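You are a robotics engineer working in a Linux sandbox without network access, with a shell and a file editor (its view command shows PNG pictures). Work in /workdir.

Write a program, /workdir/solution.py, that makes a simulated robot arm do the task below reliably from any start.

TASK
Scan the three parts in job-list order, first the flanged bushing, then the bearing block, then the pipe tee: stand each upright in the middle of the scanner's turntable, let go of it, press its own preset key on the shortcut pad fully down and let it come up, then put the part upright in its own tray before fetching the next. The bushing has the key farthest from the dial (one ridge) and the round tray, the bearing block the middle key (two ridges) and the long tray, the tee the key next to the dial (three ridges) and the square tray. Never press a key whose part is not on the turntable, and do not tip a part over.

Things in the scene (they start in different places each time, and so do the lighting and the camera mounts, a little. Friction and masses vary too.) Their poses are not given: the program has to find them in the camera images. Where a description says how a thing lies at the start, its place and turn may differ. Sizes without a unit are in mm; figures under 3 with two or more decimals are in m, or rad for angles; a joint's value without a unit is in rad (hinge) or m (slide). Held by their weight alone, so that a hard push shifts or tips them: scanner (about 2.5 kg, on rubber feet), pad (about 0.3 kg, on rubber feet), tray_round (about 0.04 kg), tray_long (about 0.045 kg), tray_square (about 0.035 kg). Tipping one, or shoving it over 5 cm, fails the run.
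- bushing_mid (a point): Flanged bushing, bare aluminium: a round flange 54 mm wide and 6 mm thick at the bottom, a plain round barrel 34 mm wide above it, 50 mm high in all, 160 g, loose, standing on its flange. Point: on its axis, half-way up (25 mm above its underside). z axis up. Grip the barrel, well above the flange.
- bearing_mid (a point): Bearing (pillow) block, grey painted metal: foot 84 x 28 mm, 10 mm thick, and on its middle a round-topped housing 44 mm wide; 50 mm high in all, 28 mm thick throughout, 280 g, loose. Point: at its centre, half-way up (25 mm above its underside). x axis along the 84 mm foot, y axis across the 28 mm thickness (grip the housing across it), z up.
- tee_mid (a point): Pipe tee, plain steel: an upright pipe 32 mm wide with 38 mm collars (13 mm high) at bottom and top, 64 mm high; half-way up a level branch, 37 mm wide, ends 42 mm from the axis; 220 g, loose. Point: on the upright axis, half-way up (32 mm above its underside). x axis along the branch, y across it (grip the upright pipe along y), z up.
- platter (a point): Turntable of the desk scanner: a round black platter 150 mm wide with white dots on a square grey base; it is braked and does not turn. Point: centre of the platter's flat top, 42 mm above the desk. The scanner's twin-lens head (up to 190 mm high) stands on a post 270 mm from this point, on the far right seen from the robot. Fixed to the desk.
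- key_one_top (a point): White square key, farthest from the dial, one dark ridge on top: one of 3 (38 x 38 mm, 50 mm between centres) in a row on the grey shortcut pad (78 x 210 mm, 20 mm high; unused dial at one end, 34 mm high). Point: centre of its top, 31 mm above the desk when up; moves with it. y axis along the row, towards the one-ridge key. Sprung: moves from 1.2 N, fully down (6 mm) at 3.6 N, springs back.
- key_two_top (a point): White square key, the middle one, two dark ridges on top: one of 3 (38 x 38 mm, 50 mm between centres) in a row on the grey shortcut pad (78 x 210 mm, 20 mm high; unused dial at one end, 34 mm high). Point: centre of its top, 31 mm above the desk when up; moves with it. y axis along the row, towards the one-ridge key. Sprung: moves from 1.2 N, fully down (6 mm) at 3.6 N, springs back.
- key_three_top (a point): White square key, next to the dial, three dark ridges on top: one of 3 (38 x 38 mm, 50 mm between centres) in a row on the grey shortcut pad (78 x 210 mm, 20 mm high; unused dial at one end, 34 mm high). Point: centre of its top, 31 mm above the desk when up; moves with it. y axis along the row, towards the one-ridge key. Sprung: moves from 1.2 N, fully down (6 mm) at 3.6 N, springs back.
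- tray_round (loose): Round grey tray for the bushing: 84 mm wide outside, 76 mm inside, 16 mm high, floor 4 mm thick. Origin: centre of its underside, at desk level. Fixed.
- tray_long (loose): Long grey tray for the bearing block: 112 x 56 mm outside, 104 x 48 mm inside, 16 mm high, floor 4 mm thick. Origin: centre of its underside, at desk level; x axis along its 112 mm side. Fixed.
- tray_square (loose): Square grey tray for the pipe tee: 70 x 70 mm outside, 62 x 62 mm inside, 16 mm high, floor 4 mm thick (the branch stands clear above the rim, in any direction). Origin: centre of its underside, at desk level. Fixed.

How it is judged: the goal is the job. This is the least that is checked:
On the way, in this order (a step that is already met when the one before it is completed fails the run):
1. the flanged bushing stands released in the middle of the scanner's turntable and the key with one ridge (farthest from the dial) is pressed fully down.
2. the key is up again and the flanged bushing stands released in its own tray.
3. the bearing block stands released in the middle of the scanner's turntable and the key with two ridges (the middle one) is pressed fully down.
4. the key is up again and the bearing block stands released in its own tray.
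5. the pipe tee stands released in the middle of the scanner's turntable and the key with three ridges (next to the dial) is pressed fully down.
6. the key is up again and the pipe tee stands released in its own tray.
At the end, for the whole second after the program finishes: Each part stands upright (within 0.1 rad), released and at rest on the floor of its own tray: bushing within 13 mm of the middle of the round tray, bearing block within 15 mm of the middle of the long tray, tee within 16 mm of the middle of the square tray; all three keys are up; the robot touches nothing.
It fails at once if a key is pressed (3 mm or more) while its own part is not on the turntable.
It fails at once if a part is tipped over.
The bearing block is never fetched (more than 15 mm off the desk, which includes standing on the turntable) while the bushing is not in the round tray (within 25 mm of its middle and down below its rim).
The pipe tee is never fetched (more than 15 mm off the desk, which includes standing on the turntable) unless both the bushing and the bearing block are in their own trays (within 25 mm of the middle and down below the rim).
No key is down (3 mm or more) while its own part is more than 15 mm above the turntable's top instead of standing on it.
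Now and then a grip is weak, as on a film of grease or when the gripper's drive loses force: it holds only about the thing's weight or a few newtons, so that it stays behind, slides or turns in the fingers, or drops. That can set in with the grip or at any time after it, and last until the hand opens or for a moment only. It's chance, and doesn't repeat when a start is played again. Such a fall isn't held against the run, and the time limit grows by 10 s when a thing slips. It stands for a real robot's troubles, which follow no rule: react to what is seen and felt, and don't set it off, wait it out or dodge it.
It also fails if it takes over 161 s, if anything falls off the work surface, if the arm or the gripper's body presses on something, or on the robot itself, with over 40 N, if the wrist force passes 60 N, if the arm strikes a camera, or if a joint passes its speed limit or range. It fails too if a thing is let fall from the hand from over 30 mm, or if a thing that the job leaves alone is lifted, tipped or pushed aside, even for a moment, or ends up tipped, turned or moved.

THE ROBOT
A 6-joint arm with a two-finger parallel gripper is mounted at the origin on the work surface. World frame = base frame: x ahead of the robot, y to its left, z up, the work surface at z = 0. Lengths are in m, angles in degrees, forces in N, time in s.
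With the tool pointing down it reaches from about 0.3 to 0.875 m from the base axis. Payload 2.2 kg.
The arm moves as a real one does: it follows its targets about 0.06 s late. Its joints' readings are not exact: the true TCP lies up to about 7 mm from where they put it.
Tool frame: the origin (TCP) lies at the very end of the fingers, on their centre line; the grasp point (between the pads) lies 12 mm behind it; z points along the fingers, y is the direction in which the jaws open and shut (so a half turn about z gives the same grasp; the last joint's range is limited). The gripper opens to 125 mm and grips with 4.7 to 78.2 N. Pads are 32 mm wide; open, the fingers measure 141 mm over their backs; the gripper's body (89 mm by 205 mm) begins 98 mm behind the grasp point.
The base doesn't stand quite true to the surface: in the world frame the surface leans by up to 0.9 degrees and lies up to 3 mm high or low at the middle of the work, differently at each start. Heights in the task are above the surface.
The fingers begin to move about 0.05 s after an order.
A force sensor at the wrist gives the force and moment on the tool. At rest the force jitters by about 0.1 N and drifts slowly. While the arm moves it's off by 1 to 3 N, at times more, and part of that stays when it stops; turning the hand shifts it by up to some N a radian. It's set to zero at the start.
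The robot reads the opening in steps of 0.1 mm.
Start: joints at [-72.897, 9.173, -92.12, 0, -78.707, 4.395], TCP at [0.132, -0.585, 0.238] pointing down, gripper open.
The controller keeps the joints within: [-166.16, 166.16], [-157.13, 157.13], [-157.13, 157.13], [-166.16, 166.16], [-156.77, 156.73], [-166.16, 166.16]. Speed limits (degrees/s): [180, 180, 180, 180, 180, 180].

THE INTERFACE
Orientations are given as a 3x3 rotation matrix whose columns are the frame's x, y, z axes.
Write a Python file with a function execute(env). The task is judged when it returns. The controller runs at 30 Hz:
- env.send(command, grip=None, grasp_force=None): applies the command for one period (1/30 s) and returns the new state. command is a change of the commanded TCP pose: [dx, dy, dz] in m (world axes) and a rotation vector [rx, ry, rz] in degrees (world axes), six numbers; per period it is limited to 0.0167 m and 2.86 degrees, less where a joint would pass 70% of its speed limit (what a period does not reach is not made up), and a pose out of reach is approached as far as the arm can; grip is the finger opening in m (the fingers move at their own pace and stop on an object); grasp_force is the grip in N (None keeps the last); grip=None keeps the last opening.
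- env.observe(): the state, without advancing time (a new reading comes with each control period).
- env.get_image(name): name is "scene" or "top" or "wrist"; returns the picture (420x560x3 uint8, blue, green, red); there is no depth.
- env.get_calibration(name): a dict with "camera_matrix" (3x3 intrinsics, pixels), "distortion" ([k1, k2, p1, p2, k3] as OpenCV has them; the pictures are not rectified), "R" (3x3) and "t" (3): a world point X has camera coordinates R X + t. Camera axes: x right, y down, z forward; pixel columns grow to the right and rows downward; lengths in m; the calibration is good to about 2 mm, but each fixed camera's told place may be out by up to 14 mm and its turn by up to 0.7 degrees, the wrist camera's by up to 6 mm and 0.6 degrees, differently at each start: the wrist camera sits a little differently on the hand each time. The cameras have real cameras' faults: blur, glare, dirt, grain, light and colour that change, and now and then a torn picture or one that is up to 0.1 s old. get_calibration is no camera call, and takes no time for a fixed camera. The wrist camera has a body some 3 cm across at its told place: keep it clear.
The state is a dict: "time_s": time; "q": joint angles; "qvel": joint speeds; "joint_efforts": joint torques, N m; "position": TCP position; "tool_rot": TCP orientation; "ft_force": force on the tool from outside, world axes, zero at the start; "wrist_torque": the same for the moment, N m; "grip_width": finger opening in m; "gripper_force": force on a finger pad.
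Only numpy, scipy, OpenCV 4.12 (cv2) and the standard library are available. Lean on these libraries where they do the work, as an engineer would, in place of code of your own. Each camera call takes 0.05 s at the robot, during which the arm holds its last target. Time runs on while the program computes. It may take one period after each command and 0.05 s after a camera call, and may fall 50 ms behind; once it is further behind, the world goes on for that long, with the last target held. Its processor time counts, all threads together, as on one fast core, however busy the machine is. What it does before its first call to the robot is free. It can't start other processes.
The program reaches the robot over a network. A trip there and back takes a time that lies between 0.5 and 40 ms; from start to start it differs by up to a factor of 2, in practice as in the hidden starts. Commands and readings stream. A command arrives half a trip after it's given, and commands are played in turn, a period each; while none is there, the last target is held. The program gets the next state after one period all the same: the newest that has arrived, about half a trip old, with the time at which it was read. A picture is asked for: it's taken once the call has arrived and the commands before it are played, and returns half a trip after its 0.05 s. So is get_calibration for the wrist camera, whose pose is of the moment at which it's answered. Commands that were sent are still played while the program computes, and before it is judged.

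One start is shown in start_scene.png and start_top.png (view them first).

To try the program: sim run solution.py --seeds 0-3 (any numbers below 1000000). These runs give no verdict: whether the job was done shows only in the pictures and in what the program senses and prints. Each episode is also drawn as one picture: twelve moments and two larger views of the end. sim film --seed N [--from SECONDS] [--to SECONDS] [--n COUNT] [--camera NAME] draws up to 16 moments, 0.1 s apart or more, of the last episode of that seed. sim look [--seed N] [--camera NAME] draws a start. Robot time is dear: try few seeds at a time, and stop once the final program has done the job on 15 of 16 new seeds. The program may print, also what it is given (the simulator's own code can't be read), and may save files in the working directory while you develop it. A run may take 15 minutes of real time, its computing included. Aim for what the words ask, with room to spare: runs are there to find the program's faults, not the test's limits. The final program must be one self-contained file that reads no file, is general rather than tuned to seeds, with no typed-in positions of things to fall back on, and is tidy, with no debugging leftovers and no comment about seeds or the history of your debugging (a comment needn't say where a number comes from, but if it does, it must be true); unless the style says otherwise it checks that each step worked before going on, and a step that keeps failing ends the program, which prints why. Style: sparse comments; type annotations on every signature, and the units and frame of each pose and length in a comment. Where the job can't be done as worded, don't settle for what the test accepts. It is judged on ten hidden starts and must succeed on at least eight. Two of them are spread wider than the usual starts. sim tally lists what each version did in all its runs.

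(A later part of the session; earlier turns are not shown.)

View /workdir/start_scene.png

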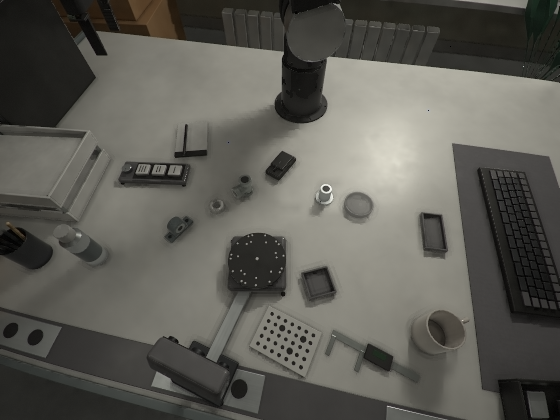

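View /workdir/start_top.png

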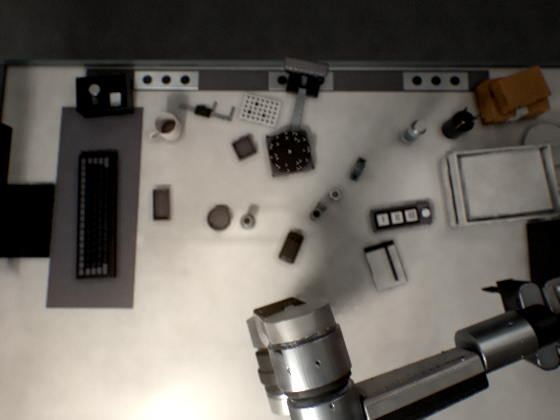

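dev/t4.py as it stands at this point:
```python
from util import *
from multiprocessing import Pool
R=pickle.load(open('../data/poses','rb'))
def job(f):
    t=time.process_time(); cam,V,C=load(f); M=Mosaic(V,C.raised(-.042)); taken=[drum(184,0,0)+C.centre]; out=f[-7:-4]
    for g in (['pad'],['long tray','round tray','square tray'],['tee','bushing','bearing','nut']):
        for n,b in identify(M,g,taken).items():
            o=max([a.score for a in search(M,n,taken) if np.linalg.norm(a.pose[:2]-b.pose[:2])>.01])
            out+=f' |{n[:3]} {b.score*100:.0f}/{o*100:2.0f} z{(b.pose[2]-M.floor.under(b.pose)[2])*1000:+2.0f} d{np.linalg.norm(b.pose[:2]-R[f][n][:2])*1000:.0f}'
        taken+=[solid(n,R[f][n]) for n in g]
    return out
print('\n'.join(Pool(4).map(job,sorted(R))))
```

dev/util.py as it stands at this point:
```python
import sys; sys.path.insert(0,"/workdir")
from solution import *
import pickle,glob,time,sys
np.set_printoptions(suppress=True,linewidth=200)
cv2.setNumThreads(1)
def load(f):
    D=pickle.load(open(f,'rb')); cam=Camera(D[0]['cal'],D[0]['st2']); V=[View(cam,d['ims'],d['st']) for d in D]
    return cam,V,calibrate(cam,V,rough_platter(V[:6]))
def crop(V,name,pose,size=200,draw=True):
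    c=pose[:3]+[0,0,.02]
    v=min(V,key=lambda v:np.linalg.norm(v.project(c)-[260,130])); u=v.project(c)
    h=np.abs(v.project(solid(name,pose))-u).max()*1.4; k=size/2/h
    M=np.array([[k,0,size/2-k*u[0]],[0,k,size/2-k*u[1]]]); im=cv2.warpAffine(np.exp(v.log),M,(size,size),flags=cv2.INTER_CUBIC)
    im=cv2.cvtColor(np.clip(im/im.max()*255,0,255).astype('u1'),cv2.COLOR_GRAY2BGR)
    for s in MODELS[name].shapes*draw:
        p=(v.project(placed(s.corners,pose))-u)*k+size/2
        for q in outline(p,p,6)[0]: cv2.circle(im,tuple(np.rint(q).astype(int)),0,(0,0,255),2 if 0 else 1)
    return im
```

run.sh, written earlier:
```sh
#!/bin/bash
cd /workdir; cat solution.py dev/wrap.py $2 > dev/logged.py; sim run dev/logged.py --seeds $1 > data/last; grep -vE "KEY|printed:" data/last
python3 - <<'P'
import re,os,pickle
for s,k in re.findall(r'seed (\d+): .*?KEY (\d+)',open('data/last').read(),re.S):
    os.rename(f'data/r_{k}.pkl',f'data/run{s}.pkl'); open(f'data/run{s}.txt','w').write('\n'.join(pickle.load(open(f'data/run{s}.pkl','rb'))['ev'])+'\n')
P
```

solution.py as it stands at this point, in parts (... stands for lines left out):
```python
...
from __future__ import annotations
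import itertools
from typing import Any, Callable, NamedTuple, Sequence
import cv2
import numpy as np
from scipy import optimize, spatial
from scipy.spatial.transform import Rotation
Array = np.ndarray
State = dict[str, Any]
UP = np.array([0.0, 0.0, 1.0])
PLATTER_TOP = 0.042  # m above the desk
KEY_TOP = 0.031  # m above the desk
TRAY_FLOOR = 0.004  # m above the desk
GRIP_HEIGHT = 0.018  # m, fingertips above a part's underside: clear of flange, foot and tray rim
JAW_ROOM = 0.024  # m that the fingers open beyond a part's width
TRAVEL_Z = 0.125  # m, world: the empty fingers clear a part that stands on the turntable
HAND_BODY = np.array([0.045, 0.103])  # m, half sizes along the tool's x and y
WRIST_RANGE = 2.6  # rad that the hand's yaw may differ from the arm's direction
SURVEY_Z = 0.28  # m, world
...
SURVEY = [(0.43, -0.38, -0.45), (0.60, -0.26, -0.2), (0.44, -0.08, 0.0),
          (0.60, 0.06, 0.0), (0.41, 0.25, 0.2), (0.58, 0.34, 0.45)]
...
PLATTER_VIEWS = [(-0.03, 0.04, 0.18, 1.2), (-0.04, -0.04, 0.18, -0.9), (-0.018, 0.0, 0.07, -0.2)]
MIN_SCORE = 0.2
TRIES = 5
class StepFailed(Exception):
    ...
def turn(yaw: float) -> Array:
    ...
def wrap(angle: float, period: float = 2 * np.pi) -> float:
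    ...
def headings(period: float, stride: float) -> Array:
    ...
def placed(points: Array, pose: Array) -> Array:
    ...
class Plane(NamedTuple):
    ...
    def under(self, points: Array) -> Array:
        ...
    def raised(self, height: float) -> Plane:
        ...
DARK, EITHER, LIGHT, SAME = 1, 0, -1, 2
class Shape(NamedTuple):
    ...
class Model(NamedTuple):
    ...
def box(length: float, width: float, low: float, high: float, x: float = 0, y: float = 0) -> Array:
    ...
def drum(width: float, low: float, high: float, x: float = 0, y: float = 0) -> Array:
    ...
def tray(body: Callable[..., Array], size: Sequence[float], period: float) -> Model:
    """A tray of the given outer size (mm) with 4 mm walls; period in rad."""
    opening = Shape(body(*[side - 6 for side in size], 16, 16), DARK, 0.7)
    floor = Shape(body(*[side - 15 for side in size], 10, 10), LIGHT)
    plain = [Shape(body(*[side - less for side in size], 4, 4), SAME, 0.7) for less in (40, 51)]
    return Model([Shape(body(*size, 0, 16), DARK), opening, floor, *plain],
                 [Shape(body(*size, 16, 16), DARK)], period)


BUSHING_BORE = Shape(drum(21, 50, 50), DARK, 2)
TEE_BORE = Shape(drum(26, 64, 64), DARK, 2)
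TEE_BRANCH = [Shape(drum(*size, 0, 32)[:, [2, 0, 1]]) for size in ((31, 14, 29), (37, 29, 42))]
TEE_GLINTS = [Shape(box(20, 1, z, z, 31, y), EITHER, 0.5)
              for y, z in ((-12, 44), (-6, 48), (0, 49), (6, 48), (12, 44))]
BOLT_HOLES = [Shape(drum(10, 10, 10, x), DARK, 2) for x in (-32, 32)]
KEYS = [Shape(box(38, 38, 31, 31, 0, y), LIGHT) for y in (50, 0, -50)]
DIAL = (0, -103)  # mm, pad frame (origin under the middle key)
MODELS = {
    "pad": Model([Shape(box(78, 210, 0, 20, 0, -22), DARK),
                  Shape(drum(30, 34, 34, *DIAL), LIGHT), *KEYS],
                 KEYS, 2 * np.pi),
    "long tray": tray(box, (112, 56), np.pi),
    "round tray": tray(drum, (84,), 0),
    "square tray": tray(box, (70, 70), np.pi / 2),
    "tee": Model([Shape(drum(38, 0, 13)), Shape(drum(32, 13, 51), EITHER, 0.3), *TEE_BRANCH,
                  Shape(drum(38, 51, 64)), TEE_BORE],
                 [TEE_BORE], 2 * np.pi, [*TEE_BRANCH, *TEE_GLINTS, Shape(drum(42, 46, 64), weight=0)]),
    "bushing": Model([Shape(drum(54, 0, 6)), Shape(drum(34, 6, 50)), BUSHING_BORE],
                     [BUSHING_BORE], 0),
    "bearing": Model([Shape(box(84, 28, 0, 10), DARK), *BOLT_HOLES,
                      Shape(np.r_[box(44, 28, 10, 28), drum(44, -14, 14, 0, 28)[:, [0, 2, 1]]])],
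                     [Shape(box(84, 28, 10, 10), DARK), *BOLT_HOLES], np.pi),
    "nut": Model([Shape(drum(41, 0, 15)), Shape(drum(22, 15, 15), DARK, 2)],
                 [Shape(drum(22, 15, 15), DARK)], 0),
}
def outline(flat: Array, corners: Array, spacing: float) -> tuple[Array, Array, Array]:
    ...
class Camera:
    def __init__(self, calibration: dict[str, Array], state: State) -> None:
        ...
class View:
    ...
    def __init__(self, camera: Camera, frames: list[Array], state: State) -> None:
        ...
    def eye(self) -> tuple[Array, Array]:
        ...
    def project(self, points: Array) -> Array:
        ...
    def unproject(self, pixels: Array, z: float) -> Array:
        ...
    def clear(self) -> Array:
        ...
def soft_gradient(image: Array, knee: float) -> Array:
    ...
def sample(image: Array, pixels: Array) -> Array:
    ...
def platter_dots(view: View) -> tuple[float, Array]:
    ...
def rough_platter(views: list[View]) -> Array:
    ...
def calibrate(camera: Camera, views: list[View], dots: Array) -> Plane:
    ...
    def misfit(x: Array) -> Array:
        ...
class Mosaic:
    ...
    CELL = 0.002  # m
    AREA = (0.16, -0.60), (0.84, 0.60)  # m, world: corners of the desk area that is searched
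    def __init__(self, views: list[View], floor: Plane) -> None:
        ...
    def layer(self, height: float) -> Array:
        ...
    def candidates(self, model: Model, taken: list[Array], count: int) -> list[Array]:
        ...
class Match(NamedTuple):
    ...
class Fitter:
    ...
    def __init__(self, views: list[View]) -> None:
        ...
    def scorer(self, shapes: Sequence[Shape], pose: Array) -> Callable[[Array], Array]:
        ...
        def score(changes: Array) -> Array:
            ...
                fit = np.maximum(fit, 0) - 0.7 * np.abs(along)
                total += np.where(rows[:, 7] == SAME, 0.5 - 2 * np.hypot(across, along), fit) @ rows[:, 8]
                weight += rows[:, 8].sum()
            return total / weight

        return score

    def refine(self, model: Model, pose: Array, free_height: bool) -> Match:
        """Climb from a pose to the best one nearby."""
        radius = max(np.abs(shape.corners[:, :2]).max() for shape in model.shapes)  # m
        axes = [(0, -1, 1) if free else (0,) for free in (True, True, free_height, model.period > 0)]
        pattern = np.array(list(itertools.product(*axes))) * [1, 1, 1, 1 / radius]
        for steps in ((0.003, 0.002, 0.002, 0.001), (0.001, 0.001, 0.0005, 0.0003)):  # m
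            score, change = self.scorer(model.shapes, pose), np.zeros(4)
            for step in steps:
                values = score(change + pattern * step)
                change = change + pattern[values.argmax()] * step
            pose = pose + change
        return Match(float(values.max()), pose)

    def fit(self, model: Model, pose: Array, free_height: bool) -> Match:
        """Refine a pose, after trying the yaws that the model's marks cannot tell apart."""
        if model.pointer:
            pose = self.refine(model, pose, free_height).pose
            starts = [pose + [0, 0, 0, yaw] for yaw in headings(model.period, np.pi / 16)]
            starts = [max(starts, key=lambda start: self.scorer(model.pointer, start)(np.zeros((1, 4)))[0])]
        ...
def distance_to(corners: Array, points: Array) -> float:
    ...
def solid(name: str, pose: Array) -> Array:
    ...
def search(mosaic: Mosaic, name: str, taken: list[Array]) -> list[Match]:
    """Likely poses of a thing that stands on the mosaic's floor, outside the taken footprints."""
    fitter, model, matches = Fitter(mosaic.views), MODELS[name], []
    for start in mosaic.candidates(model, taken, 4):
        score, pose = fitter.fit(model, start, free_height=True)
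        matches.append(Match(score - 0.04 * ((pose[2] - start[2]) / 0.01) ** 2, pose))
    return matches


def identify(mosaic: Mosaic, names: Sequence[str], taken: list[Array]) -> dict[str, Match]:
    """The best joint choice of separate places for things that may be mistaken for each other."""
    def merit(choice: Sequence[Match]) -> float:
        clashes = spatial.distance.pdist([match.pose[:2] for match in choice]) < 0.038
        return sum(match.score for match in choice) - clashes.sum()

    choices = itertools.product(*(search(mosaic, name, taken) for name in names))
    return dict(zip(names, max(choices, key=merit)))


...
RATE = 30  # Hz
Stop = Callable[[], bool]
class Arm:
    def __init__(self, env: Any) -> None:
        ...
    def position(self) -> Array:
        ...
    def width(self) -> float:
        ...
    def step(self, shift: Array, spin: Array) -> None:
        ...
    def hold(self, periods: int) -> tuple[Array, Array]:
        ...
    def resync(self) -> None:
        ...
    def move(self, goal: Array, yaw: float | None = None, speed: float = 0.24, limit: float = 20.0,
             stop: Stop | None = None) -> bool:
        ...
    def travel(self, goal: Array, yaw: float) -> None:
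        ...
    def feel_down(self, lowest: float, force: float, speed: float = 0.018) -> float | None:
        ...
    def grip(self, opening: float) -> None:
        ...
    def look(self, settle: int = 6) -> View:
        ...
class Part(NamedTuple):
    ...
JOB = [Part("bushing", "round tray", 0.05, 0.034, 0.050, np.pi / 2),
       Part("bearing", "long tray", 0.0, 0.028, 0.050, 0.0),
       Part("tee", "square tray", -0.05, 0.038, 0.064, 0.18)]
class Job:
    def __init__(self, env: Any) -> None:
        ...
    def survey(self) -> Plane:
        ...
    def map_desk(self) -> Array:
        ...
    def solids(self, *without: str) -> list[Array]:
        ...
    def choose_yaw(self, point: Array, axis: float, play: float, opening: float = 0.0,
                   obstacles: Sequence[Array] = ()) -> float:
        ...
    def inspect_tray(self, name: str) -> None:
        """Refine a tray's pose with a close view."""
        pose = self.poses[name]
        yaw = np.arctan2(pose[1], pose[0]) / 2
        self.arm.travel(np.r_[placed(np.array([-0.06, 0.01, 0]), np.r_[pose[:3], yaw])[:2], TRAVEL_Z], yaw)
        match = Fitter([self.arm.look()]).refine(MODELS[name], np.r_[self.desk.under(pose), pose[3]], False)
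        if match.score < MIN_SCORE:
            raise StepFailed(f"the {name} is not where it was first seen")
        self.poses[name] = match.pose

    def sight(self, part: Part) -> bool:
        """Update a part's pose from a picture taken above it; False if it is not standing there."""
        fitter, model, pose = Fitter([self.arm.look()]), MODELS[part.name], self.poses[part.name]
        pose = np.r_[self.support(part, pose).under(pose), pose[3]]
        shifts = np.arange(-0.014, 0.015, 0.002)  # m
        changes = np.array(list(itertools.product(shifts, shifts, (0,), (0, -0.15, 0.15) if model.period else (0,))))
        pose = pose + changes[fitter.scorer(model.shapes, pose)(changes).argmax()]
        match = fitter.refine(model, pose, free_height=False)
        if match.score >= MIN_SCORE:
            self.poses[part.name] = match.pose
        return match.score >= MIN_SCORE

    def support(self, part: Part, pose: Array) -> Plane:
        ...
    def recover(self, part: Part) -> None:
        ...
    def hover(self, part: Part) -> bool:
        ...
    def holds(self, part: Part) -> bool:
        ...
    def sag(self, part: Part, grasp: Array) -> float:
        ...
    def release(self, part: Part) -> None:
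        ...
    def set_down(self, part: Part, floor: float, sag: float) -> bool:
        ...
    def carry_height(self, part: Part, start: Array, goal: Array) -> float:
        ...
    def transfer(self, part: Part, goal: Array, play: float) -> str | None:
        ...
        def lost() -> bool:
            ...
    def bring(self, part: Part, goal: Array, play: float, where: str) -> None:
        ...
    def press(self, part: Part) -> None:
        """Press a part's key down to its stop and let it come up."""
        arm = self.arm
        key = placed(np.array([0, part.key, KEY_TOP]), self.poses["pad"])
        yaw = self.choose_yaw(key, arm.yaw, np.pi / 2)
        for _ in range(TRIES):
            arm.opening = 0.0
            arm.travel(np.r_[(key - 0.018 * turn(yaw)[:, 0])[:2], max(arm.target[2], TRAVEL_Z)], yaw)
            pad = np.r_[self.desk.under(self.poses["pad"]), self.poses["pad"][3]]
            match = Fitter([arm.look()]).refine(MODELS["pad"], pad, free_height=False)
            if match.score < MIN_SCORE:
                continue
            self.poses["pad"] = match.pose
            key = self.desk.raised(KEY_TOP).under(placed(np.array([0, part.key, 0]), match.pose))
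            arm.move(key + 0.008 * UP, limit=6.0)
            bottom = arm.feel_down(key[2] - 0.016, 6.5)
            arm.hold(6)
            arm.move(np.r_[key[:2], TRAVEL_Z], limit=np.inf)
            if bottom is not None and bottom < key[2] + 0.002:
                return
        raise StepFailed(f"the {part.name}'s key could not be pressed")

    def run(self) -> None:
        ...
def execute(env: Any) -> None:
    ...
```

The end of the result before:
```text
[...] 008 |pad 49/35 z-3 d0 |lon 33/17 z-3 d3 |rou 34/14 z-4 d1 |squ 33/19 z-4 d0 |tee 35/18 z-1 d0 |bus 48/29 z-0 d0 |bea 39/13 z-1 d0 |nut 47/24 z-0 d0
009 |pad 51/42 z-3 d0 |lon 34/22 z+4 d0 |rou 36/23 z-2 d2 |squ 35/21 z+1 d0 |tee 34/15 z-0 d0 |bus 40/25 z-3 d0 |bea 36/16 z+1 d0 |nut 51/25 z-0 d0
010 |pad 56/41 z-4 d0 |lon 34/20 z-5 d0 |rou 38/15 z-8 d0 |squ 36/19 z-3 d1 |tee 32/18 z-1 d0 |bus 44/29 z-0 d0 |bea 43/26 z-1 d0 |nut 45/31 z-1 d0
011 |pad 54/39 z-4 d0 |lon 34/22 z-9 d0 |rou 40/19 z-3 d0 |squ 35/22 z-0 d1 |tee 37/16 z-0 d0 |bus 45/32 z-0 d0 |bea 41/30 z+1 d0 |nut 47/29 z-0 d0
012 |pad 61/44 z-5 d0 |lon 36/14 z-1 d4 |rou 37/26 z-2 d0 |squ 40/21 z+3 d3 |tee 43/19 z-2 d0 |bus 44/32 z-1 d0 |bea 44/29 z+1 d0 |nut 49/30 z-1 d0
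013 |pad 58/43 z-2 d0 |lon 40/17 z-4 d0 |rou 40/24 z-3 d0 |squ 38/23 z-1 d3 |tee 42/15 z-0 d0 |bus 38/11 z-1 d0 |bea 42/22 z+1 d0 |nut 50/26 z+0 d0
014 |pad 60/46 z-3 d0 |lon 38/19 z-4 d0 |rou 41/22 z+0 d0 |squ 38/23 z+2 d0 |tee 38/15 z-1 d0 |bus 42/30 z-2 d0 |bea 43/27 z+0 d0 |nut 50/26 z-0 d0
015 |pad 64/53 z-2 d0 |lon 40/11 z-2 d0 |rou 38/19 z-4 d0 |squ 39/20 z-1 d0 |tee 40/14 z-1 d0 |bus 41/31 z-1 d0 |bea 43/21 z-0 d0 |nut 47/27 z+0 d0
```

```bash
cd /workdir/dev; cat > ed.py <<'E'
s=open('/workdir/solution.py').read()
def rep(a,b):
    global s
    assert a in s,a
    s=s.replace(a,b); open('/workdir/solution.py','w').write(s)
def between(a,b,new):
    i=s.index(a); j=s.index(b,i); rep(s[i:j],new)
E
python3 - <<'E'
from ed import *
between("    fitter, model, matches =","\n\ndef identify",'''    fitter, model = Fitter(mosaic.views), MODELS[name]
    return [fitter.fit(model, start) for start in mosaic.candidates(model, taken, 5)]
''')
rep("(True, True, free_height, model","(True, True, False, model")
rep(", free_height: bool",""); rep(", free_height=False",""); rep(", free_height",""); rep("pose[3]], False)","pose[3]])")
E
OMP_NUM_THREADS=1 python3 t4.py | sed 's/z[+-]0 //g'; time ./run.sh 0-1; cat ../data/run0.txt
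```

```text
002 |pad 45/32 d1 |lon 29/19 d1 |rou 36/18 d5 |squ 30/22 d3 |tee 32/18 d1 |bus 41/21 d0 |bea 34/24 d0 |nut 40/24 d0
003 |pad 52/38 d1 |lon 36/17 d1 |rou 37/16 d2 |squ 32/21 d0 |tee 36/20 d1 |bus 44/34 d0 |bea 46/27 d0 |nut 48/26 d0
004 |pad 49/35 d1 |lon 30/16 d5 |rou 38/18 d2 |squ 36/21 d6 |tee 39/19 d0 |bus 45/31 d0 |bea 35/27 d0 |nut 52/29 d0
005 |pad 58/46 d1 |lon 40/ 7 d2 |rou 40/25 d1 |squ 40/23 d0 |tee 45/25 d0 |bus 41/28 d0 |bea 48/27 d1 |nut 47/33 d0
006 |pad 45/33 d1 |lon 29/13 d1 |rou 33/19 d0 |squ 30/18 d1 |tee 39/17 d0 |bus 39/27 d0 |bea 44/24 d0 |nut 41/25 d0
007 |pad 55/39 d1 |lon 38/19 d4 |rou 40/18 d0 |squ 34/20 d0 |tee 38/18 d0 |bus 40/19 d0 |bea 38/19 d0 |nut 53/28 d0
008 |pad 49/35 d1 |lon 32/17 d3 |rou 33/16 d2 |squ 32/19 d2 |tee 35/19 d0 |bus 48/25 d0 |bea 39/22 d0 |nut 47/24 d0
009 |pad 51/42 d1 |lon 35/22 d3 |rou 36/24 d3 |squ 34/21 d2 |tee 34/15 d0 |bus 40/21 d1 |bea 36/24 d0 |nut 51/25 d0
010 |pad 55/40 d1 |lon 34/21 d5 |rou 40/17 d4 |squ 36/20 d0 |tee 32/21 d0 |bus 44/26 d0 |bea 43/27 d0 |nut 45/31 d0
011 |pad 53/38 d2 |lon 37/22 d5 |rou 39/19 d1 |squ 35/22 d0 |tee 37/19 d0 |bus 45/28 d0 |bea 33/30 d4 |nut 47/29 d0
012 |pad 60/44 d1 |lon 36/13 d4 |rou 36/26 d1 |squ 40/21 d0 |tee 43/19 d0 |bus 44/26 d0 |bea 44/29 d0 |nut 48/30 d1
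013 |pad 58/43 d1 |lon 39/17 d2 |rou 40/24 d1 |squ 38/23 d3 |tee 42/16 d0 |bus 39/10 d0 |bea 42/29 d0 |nut 50/25 d0
014 |pad 59/45 d1 |lon 35/19 d1 |rou 41/23 d0 |squ 37/22 d1 |tee 38/17 d1 |bus 42/26 d1 |bea 43/31 d0 |nut 50/26 d0
015 |pad 64/53 d1 |lon 40/11 d1 |rou 38/22 d0 |squ 39/20 d1 |tee 40/17 d1 |bus 41/28 d1 |bea 43/25 d0 |nut 47/27 d0
seed 0: ran (106.44 s, 3.29 s of it while the program computed)
  peaks (forces smoothed over 0.04 s; joint_speed as a share of its limit): {'wrist_N': 17.82, 'joint_speed': 0.52}
    All three parts are scanned and in their trays.
seed 1: ran (108.51 s, 3.52 s of it while the program computed)
  peaks (forces smoothed over 0.04 s; joint_speed as a share of its limit): {'wrist_N': 22.22, 'joint_speed': 0.66}
    All three parts are scanned and in their trays.
seed 0 drawn, picture: /workdir/pics/film_20_0.png
seed 1 drawn, picture: /workdir/pics/film_20_1.png
2 run
  16.2-  16.2 v8 calibrate() -> ([649.7, -55.5, 43.4],[-4.4, 9.8])
  17.6-  18.8 v8 feel_down(0.0294 2.5000) -> 0.0401
   0.0-  19.4 v8 survey() -> ([649.7, -55.5, 40.1],[-4.4, 9.8])
  19.4-  19.4 v8 identify() -> pad:0.56@[505.3, -310.0, -3.8, 259.0]
  19.4-  19.4 v8 identify() -> round tray:0.38@[441.0, 199.2, 1.4, 0.0] long tray:0.34@[484.0, 495.8, 4.2, 349.9] square tray:0.36@[545.2, 350.3, 2.5, 876.8]
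  19.4-  19.4 v8 identify() -> nut:0.45@[476.5, -159.3, -2.2, 0.0] bushing:0.42@[552.0, -158.5, -2.5, 0.0] bearing:0.37@[456.5, 56.5, 0.1, 2627.6] tee:0.38@[446.8, -30.7, -0.8, 3194.0]
  25.0-  25.0 v9 refine([545.2, 350.3, 2.5, 876.8]) -> 0.32@[550.7, 352.3, 2.5, 876.8]
  26.3-  26.3 v10 refine([484.0, 495.8, 4.2, 349.9]) -> 0.32@[484.5, 499.1, 4.2, 380.2]
  28.0-  28.0 v11 refine([441.0, 199.2, 1.5, 0.0]) -> 0.34@[435.7, 202.4, 1.5, 0.0]
  30.1-  30.1 v12 refine([552.0, -158.5, -2.5, 0.0]) -> 0.39@[551.8, -158.7, -2.5, 0.0]
  33.1-  33.3 v13 sag(bushing [-0.0, -0.0, -18.0, -270.0]) -> 0.0020
  34.5-  34.8 v14 sag(bushing [-0.0, -0.0, -18.0, -270.0]) -> 0.0020
  35.3-  36.0 v14 feel_down(0.0521 3.0000) -> 0.0587
  34.8-  36.3 v14 set_down(bushing 0.0401 0.0020) -> True
  37.6-  37.6 v15 refine([649.8, -55.4, 40.1, -360.0]) -> 0.61@[649.8, -54.9, 40.1, -360.0]
  28.0-  37.6 v15 transfer(bushing [649.7, -55.5, 40.1, 0.0] 1.5708) -> None
  39.2-  39.2 v16 refine([505.3, -310.0, -3.8, 259.0]) -> 0.42@[504.5, -309.8, -3.8, 289.0]
  40.0-  41.0 v16 feel_down(0.0117 6.5000) -> 0.0218
  37.6-  41.9 v16 press(bushing) -> None
  43.4-  43.4 v17 refine([649.8, -54.9, 40.1, -360.0]) -> 0.61@[649.8, -54.9, 40.1, -360.0]
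  45.6-  45.9 v18 sag(bushing [-0.0, -0.0, -18.0, -270.0]) -> 0.0040
  48.5-  48.8 v19 sag(bushing [-0.0, -0.0, -18.0, -270.0]) -> 0.0040
  49.7-  50.7 v19 feel_down(0.0175 3.0000) -> 0.0226
  48.8-  50.9 v19 set_down(bushing 0.0055 0.0040) -> True
  52.4-  52.4 v20 refine([436.0, 204.2, 5.5, -360.0]) -> 0.63@[436.5, 203.5, 5.5, -360.0]
  41.9-  52.4 v20 transfer(bushing [435.7, 202.4, 5.5, 0.0] 1.5708) -> None
  53.7-  53.7 v21 refine([456.5, 56.5, 0.0, 2627.6]) -> 0.30@[456.3, 57.2, 0.0, 2627.6]
  56.6-  56.9 v22 sag(bearing [-0.0, -0.0, -18.0, 0.0]) -> 0.0050
  58.7-  58.9 v23 sag(bearing [-0.0, -0.0, -18.0, 0.0]) -> -0.0000
  59.5-  60.2 v23 feel_down(0.0521 3.0000) -> 0.0589
  58.9-  60.4 v23 set_down(bearing 0.0401 -0.0000) -> True
  61.8-  61.8 v24 refine([651.6, -55.8, 40.1, -514.0]) -> 0.31@[651.1, -55.0, 40.1, -521.2]
  52.4-  61.8 v24 transfer(bearing [649.7, -55.5, 40.1, 0.0] 1.5708) -> None
  63.5-  63.5 v25 refine([504.5, -309.8, -3.8, 289.0]) -> 0.47@[503.0, -310.3, -3.8, 266.9]
  64.2-  65.3 v25 feel_down(0.0112 6.5000) -> 0.0211
  61.8-  66.1 v25 press(bearing) -> None
  67.8-  67.8 v26 refine([651.1, -55.0, 40.1, -521.2]) -> 0.30@[651.1, -55.3, 40.1, -514.0]
  69.9-  70.2 v27 sag(bearing [-0.0, -0.0, -18.0, 0.0]) -> -0.0000
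  74.7-  75.0 v28 sag(bearing [-0.0, -0.0, -18.0, 0.0]) -> 0.0030
  75.8-  76.7 v28 feel_down(0.0202 3.0000) -> 0.0244
  75.0-  77.0 v28 set_down(bearing 0.0082 0.0030) -> True
  78.5-  78.5 v29 refine([484.7, 500.9, 8.2, 380.2]) -> 0.30@[485.2, 500.9, 8.2, 375.5]
  66.1-  78.5 v29 transfer(bearing [484.5, 499.1, 8.2, 380.2] 0.0000) -> None
  81.2-  81.2 v30 refine([444.8, -30.7, -0.8, 3194.0]) -> 0.36@[445.5, -29.9, -0.8, 3165.4]
  84.1-  84.3 v31 sag(tee [-0.0, -0.0, -18.0, 3113.0]) -> 0.0020
  86.0-  86.3 v32 sag(tee [-0.0, -0.0, -18.0, 3113.0]) -> 0.0020
  86.8-  87.5 v32 feel_down(0.0521 3.0000) -> 0.0587
  86.3-  87.8 v32 set_down(tee 0.0401 0.0020) -> True
  89.1-  89.1 v33 refine([649.5, -55.3, 40.1, 3075.4]) -> 0.47@[649.8, -54.8, 40.1, 3118.3]
  78.5-  89.1 v33 transfer(tee [649.7, -55.5, 40.1, 0.0] 1.5708) -> None
  91.0-  91.0 v34 refine([503.0, -310.3, -3.8, 266.9]) -> 0.46@[502.5, -310.8, -3.8, 284.2]
  91.8-  92.8 v34 feel_down(0.0107 6.5000) -> 0.0206
  89.1-  93.7 v34 press(tee) -> None
  95.5-  95.5 v35 refine([649.8, -54.8, 40.1, 3118.3]) -> 0.48@[649.8, -54.8, 40.1, 3123.0]
  97.7-  98.0 v36 sag(tee [-0.0, -0.0, -18.0, 3146.4]) -> 0.0020
 101.3- 101.5 v37 sag(tee [-0.0, -0.0, -18.0, 3146.4]) -> 0.0030
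 102.4- 103.3 v37 feel_down(0.0185 3.0000) -> 0.0231
 101.5- 103.6 v37 set_down(tee 0.0065 0.0030) -> True
 105.0- 105.0 v38 refine([550.9, 354.0, 6.5, 3123.0]) -> 0.44@[551.6, 353.8, 6.5, 3130.2]
  93.7- 105.0 v38 transfer(tee [550.7, 352.3, 6.5, 876.8] 1.5708) -> None

real	2m6.814s
user	0m0.426s
sys	0m0.054s
```

```bash
cd /workdir/dev; cat >> util.py <<'E'
def loadrun(s):
    L=pickle.load(open(f'/workdir/data/run{s}.pkl','rb')); cam=Camera.__new__(Camera); cam.__dict__=L['cam']
    return L,[View(cam,[cv2.cvtColor(g,cv2.COLOR_GRAY2BGR)],st) for g,st in L['views']]
def events(L,what):
    import re
    for e in L['ev']:
        if what in e: yield int(re.search(r' v(\d+)',e)[1]),e
def ident(L):
    import re
    return {n.strip():np.array(eval(p))/1000 for _,e in events(L,'identify') for n,p in re.findall(r'([a-z ]+):[\d.-]+@(\[.*?\])',e)}
def tile(T,n,f='m0'):
    T=T+[T[0]*0]*(-len(T)%n); cv2.imwrite(f'/workdir/pics/{f}.png',np.vstack([np.hstack(T[i:i+n]) for i in range(0,len(T),n)]))
E
cat > show.py <<'E'
from util import *
L,V=loadrun(sys.argv[1]); a,b=(int(sys.argv[2]),int(sys.argv[3])) if len(sys.argv)>2 else (9,99); T=[]
for i in range(a,min(b,len(V))):
    g=L['views'][i][0][70:350,160:440].astype('f4'); g=np.clip(g/np.percentile(g,99)*240,0,255).astype('u1'); cv2.putText(g,str(i),(5,20),0,.6,0,2); T.append(g)
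tile(T,6)
E
python3 show.py 0
```

View /workdir/pics/m0.png

View /workdir/pics/film_20_1.png

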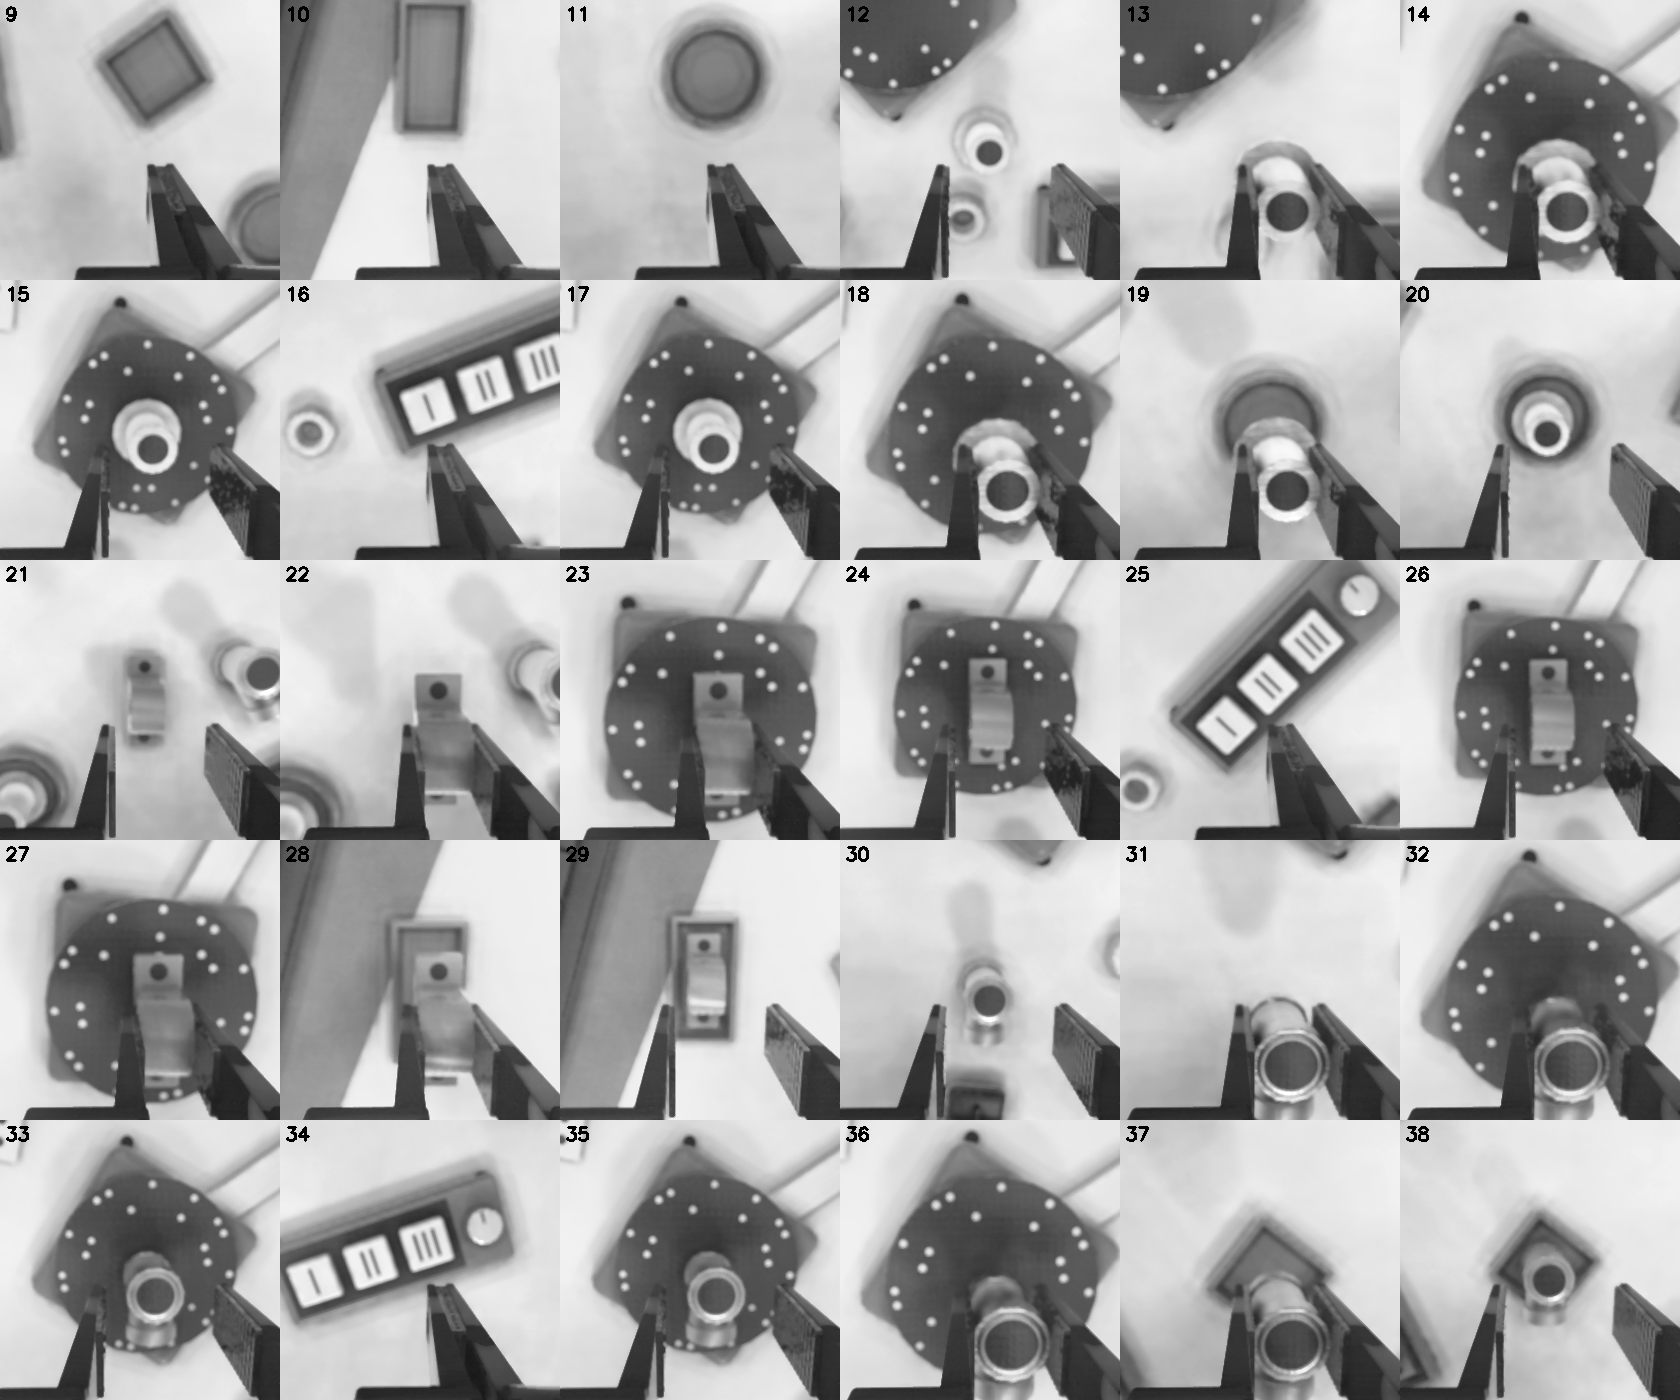

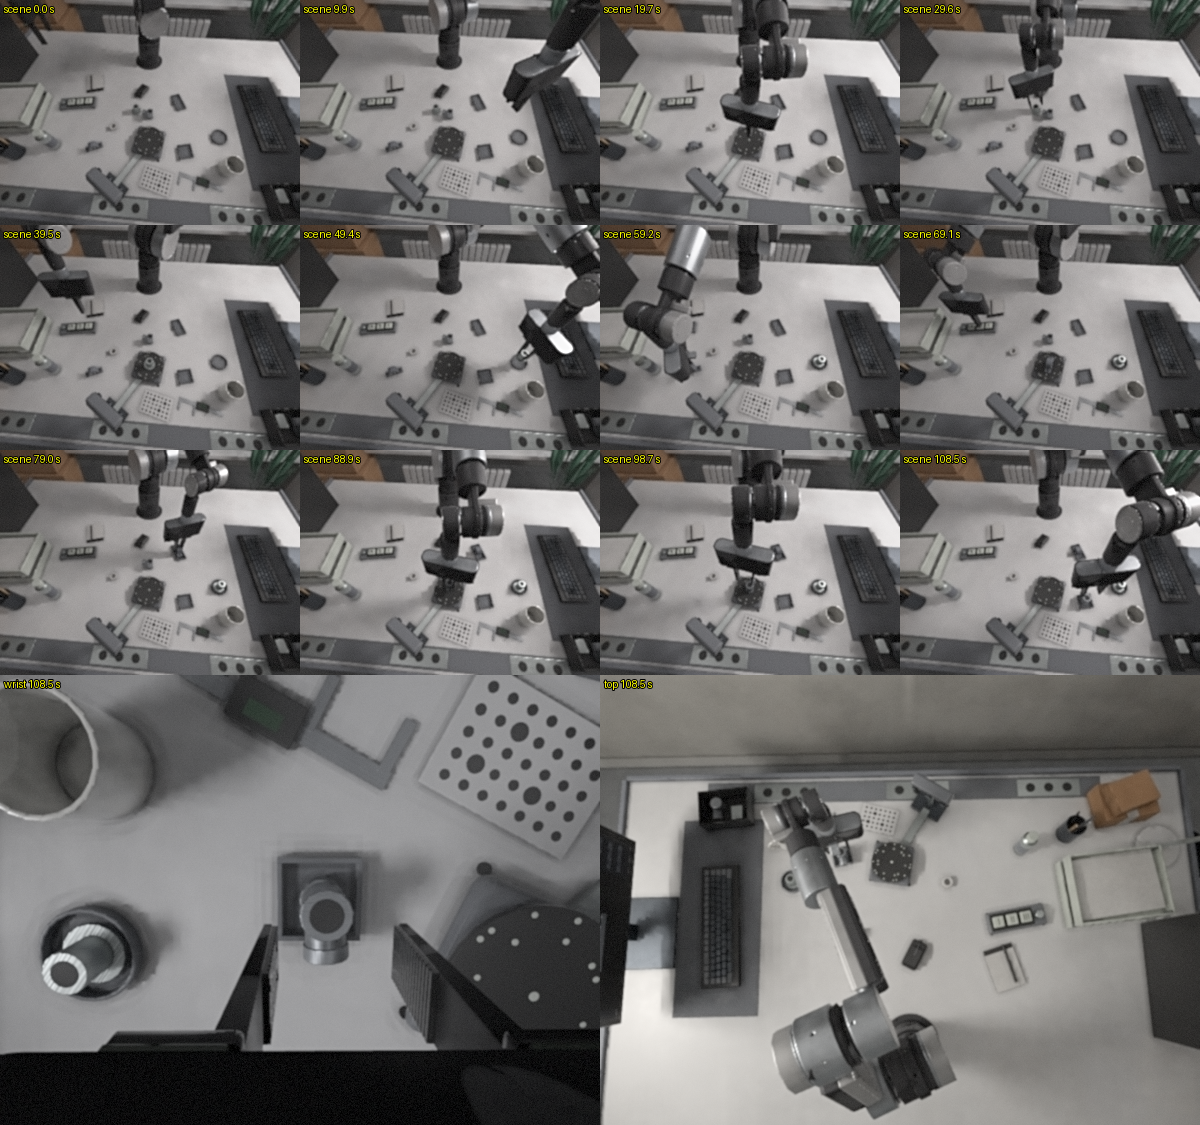

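```bash
cd /workdir/dev; python3 - <<'E'
from ed import *
rep("Shape(box(84, 28, 0, 10), DARK)","Shape(box(84, 28, 0, 10))")
E
./run.sh 2-7
cat > t7.py <<'E'
from util import *
T=[]
for s in range(8):
    L,V=loadrun(s); P=ident(L); N=sorted([p.tray for p in JOB],key=lambda n:-P[n][0])
    for n,v in zip(N,V[9:12]):
        p=Fitter([v]).refine(MODELS[n],P[n]).pose
        g=np.arange(-.07,.07,.0005); X,Y=np.meshgrid(g,g); im=np.exp(cv2.remap(v.log,v.project(placed(np.dstack([X,Y,X*0+.016]),p)).astype('f4'),None,2))
        im=cv2.cvtColor(np.clip((im/im.max())**.8*300-30,0,255).astype('u1'),8)
        q=MODELS[n].marks[0].corners[:,:2]/.0005+140
        for a in outline(q,q,8)[0]: cv2.circle(im,tuple(np.rint(a).astype(int)),1,(0,0,255),-1)
        cv2.putText(im,f'{s} {((P[n]-p)[:3]@turn(p[3])*1000)[:2].round(1)}',(3,15),0,.5,(255,0,0),1); T.append(im)
tile(T,6)
S=np.array(loadrun(0)[0]['st']); print((S[(S[:,0]>40.3)&(S[:,0]<41.6)][:,[0,3,6]]*[1,1000,1]).round(1).T)
E
python3 t7.py
```

View /workdir/pics/m0.png

```text
seed 2: ran (110.72 s, 3.67 s of it while the program computed)
  peaks (forces smoothed over 0.04 s; joint_speed as a share of its limit): {'wrist_N': 16.29, 'joint_speed': 0.68}
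    All three parts are scanned and in their trays.
seed 3: ran (104.53 s, 3.74 s of it while the program computed)
  peaks (forces smoothed over 0.04 s; joint_speed as a share of its limit): {'wrist_N': 16.67, 'joint_speed': 0.54}
    All three parts are scanned and in their trays.
seed 4: ran (107.51 s, 3.35 s of it while the program computed)
  peaks (forces smoothed over 0.04 s; joint_speed as a share of its limit): {'wrist_N': 17.62, 'joint_speed': 0.7}
    All three parts are scanned and in their trays.
seed 5: ran (106.33 s, 3.64 s of it while the program computed)
  peaks (forces smoothed over 0.04 s; joint_speed as a share of its limit): {'wrist_N': 17.91, 'joint_speed': 0.53}
    All three parts are scanned and in their trays.
seed 6: ran (101.66 s, 2.98 s of it while the program computed)
  peaks (forces smoothed over 0.04 s; joint_speed as a share of its limit): {'wrist_N': 18.42, 'joint_speed': 0.54}
    All three parts are scanned and in their trays.
seed 7: ran (103.61 s, 3.27 s of it while the program computed)
  peaks (forces smoothed over 0.04 s; joint_speed as a share of its limit): {'wrist_N': 19.77, 'joint_speed': 0.7}
    All three parts are scanned and in their trays.
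seed 2 drawn, picture: /workdir/pics/film_26_2.png
seed 3 drawn, picture: /workdir/pics/film_26_3.png
seed 4 drawn, picture: /workdir/pics/film_26_4.png
seed 5 drawn, picture: /workdir/pics/film_26_5.png
seed 6 drawn, picture: /workdir/pics/film_26_6.png
seed 7 drawn, picture: /workdir/pics/film_26_7.png
6 run
[[40.3 40.4 40.4 40.4 40.5 40.5 40.5 40.6 40.6 40.6 40.7 40.7 40.7 40.8 40.8 40.8 40.9 40.9 40.9 41.  41.  41.  41.1 41.1 41.1 41.2 41.2 41.2 41.3 41.3 41.3 41.4 41.4 41.4 41.5 41.5 41.5 41.6 41.6]
 [35.3 34.6 33.9 33.  32.2 31.3 30.5 29.7 29.  28.3 27.7 27.1 26.6 26.  25.4 24.8 24.2 23.6 23.  22.4 21.8 21.7 21.6 21.6 21.6 21.6 21.5 21.6 21.6 21.6 21.6 21.8 22.5 25.  29.5 35.7 43.5 52.9 63.3]
 [-0.2 -0.1 -0.1 -0.1 -0.2 -0.3 -0.1 -0.2 -0.3 -0.3  0.7  1.4  1.6  1.8  1.9  2.   2.5  2.6  2.7  3.2  5.7  9.5 12.6 14.4 14.  13.8 14.3 13.8 14.1 14.  13.2  6.  -0.  -2.4 -3.8 -3.5 -2.8 -1.7 -1. ]]
```

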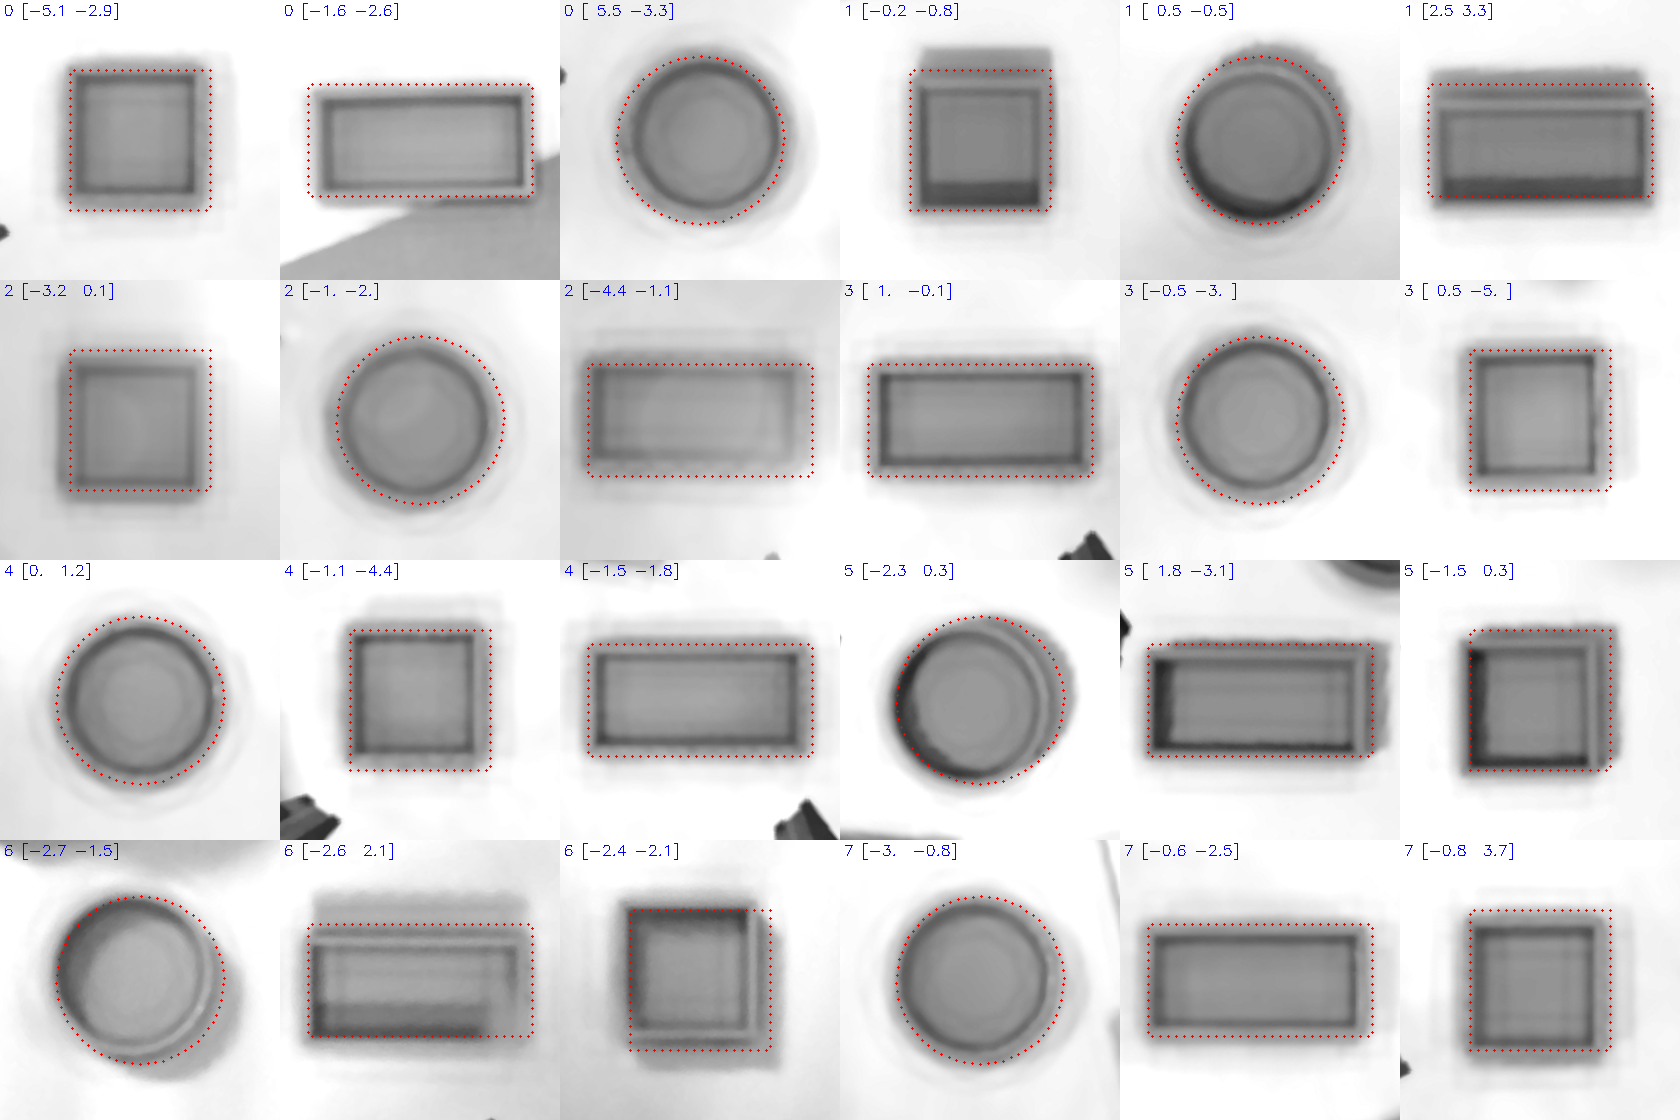

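```bash
cd /workdir/dev; cat > t8.py <<'E'
from util import *
from multiprocessing import Pool
D=[]
for s in range(8):
    L,V=loadrun(s); P=ident(L); N=sorted([p.tray for p in JOB],key=lambda n:-P[n][0]); F=Fitter(V[:9])
    for n,v in zip(N,V[9:12]): D.append((n,P[n],F,Fitter([v])))
G={'long tray':(box,(112,56),np.pi),'round tray':(drum,(84,),0),'square tray':(box,(70,70),np.pi/2)}
def job(a):
    o,wo,i,f,fz=a; E=[];S=[]
    for n,p,F,G1 in D:
        b,sz,per=G[n]; sz=np.array(sz)
        m=Model([Shape(b(*(sz+o),0,16),DARK,wo),Shape(b(*(sz-i),16,16),DARK,1),Shape(b(*(sz-f),fz,fz),LIGHT,1)],[],per)
        A=F.refine(m,p); B=G1.refine(m,p); E.append(np.linalg.norm((A.pose-B.pose)[:2])*1000); S.append((A.score,B.score))
    return np.mean(E).round(2),np.max(E).round(1),np.mean(S,0).round(3).tolist(),a
R=Pool(4).map(job,list(itertools.product((0,2,4),(.5,1),(7,9,10),(15,17,19),(6,12))))
for r in sorted(R)[:10]: print(*r)
print()
for r in sorted([r for r in R if r[3][1]==1],key=lambda r:-r[2][1])[:6]: print(*r)
E
OMP_NUM_THREADS=1 python3 t8.py; grep -h "sag" ../data/run?.txt | awk '{print $NF}' | sort | uniq -c
```

```text
0.6 1.6 [0.44, 0.472] (4, 0.5, 9, 19, 6)
0.65 1.4 [0.412, 0.469] (4, 0.5, 10, 17, 6)
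0.66 1.2 [0.425, 0.459] (4, 1, 10, 17, 6)
0.66 1.6 [0.449, 0.442] (4, 0.5, 7, 19, 12)
0.67 1.7 [0.435, 0.463] (2, 0.5, 9, 19, 6)
0.67 1.7 [0.446, 0.462] (4, 1, 9, 19, 6)
0.68 2.0 [0.418, 0.457] (2, 0.5, 9, 17, 6)
0.69 1.8 [0.409, 0.461] (2, 0.5, 10, 17, 6)
0.69 1.8 [0.422, 0.466] (4, 0.5, 9, 17, 6)
0.69 1.8 [0.43, 0.476] (4, 0.5, 10, 19, 6)

1.07 2.6 [0.447, 0.468] (4, 1, 10, 19, 12)
0.71 1.7 [0.439, 0.466] (4, 1, 10, 19, 6)
0.95 2.1 [0.455, 0.464] (4, 1, 9, 19, 12)
0.67 1.7 [0.446, 0.462] (4, 1, 9, 19, 6)
0.66 1.2 [0.425, 0.459] (4, 1, 10, 17, 6)
1.08 2.4 [0.441, 0.456] (2, 1, 10, 19, 12)
     11 -0.0000
      6 -0.0010
      1 -0.0020
     13 0.0010
     20 0.0020
     18 0.0030
     19 0.0040
      6 0.0050
      2 0.0060
```

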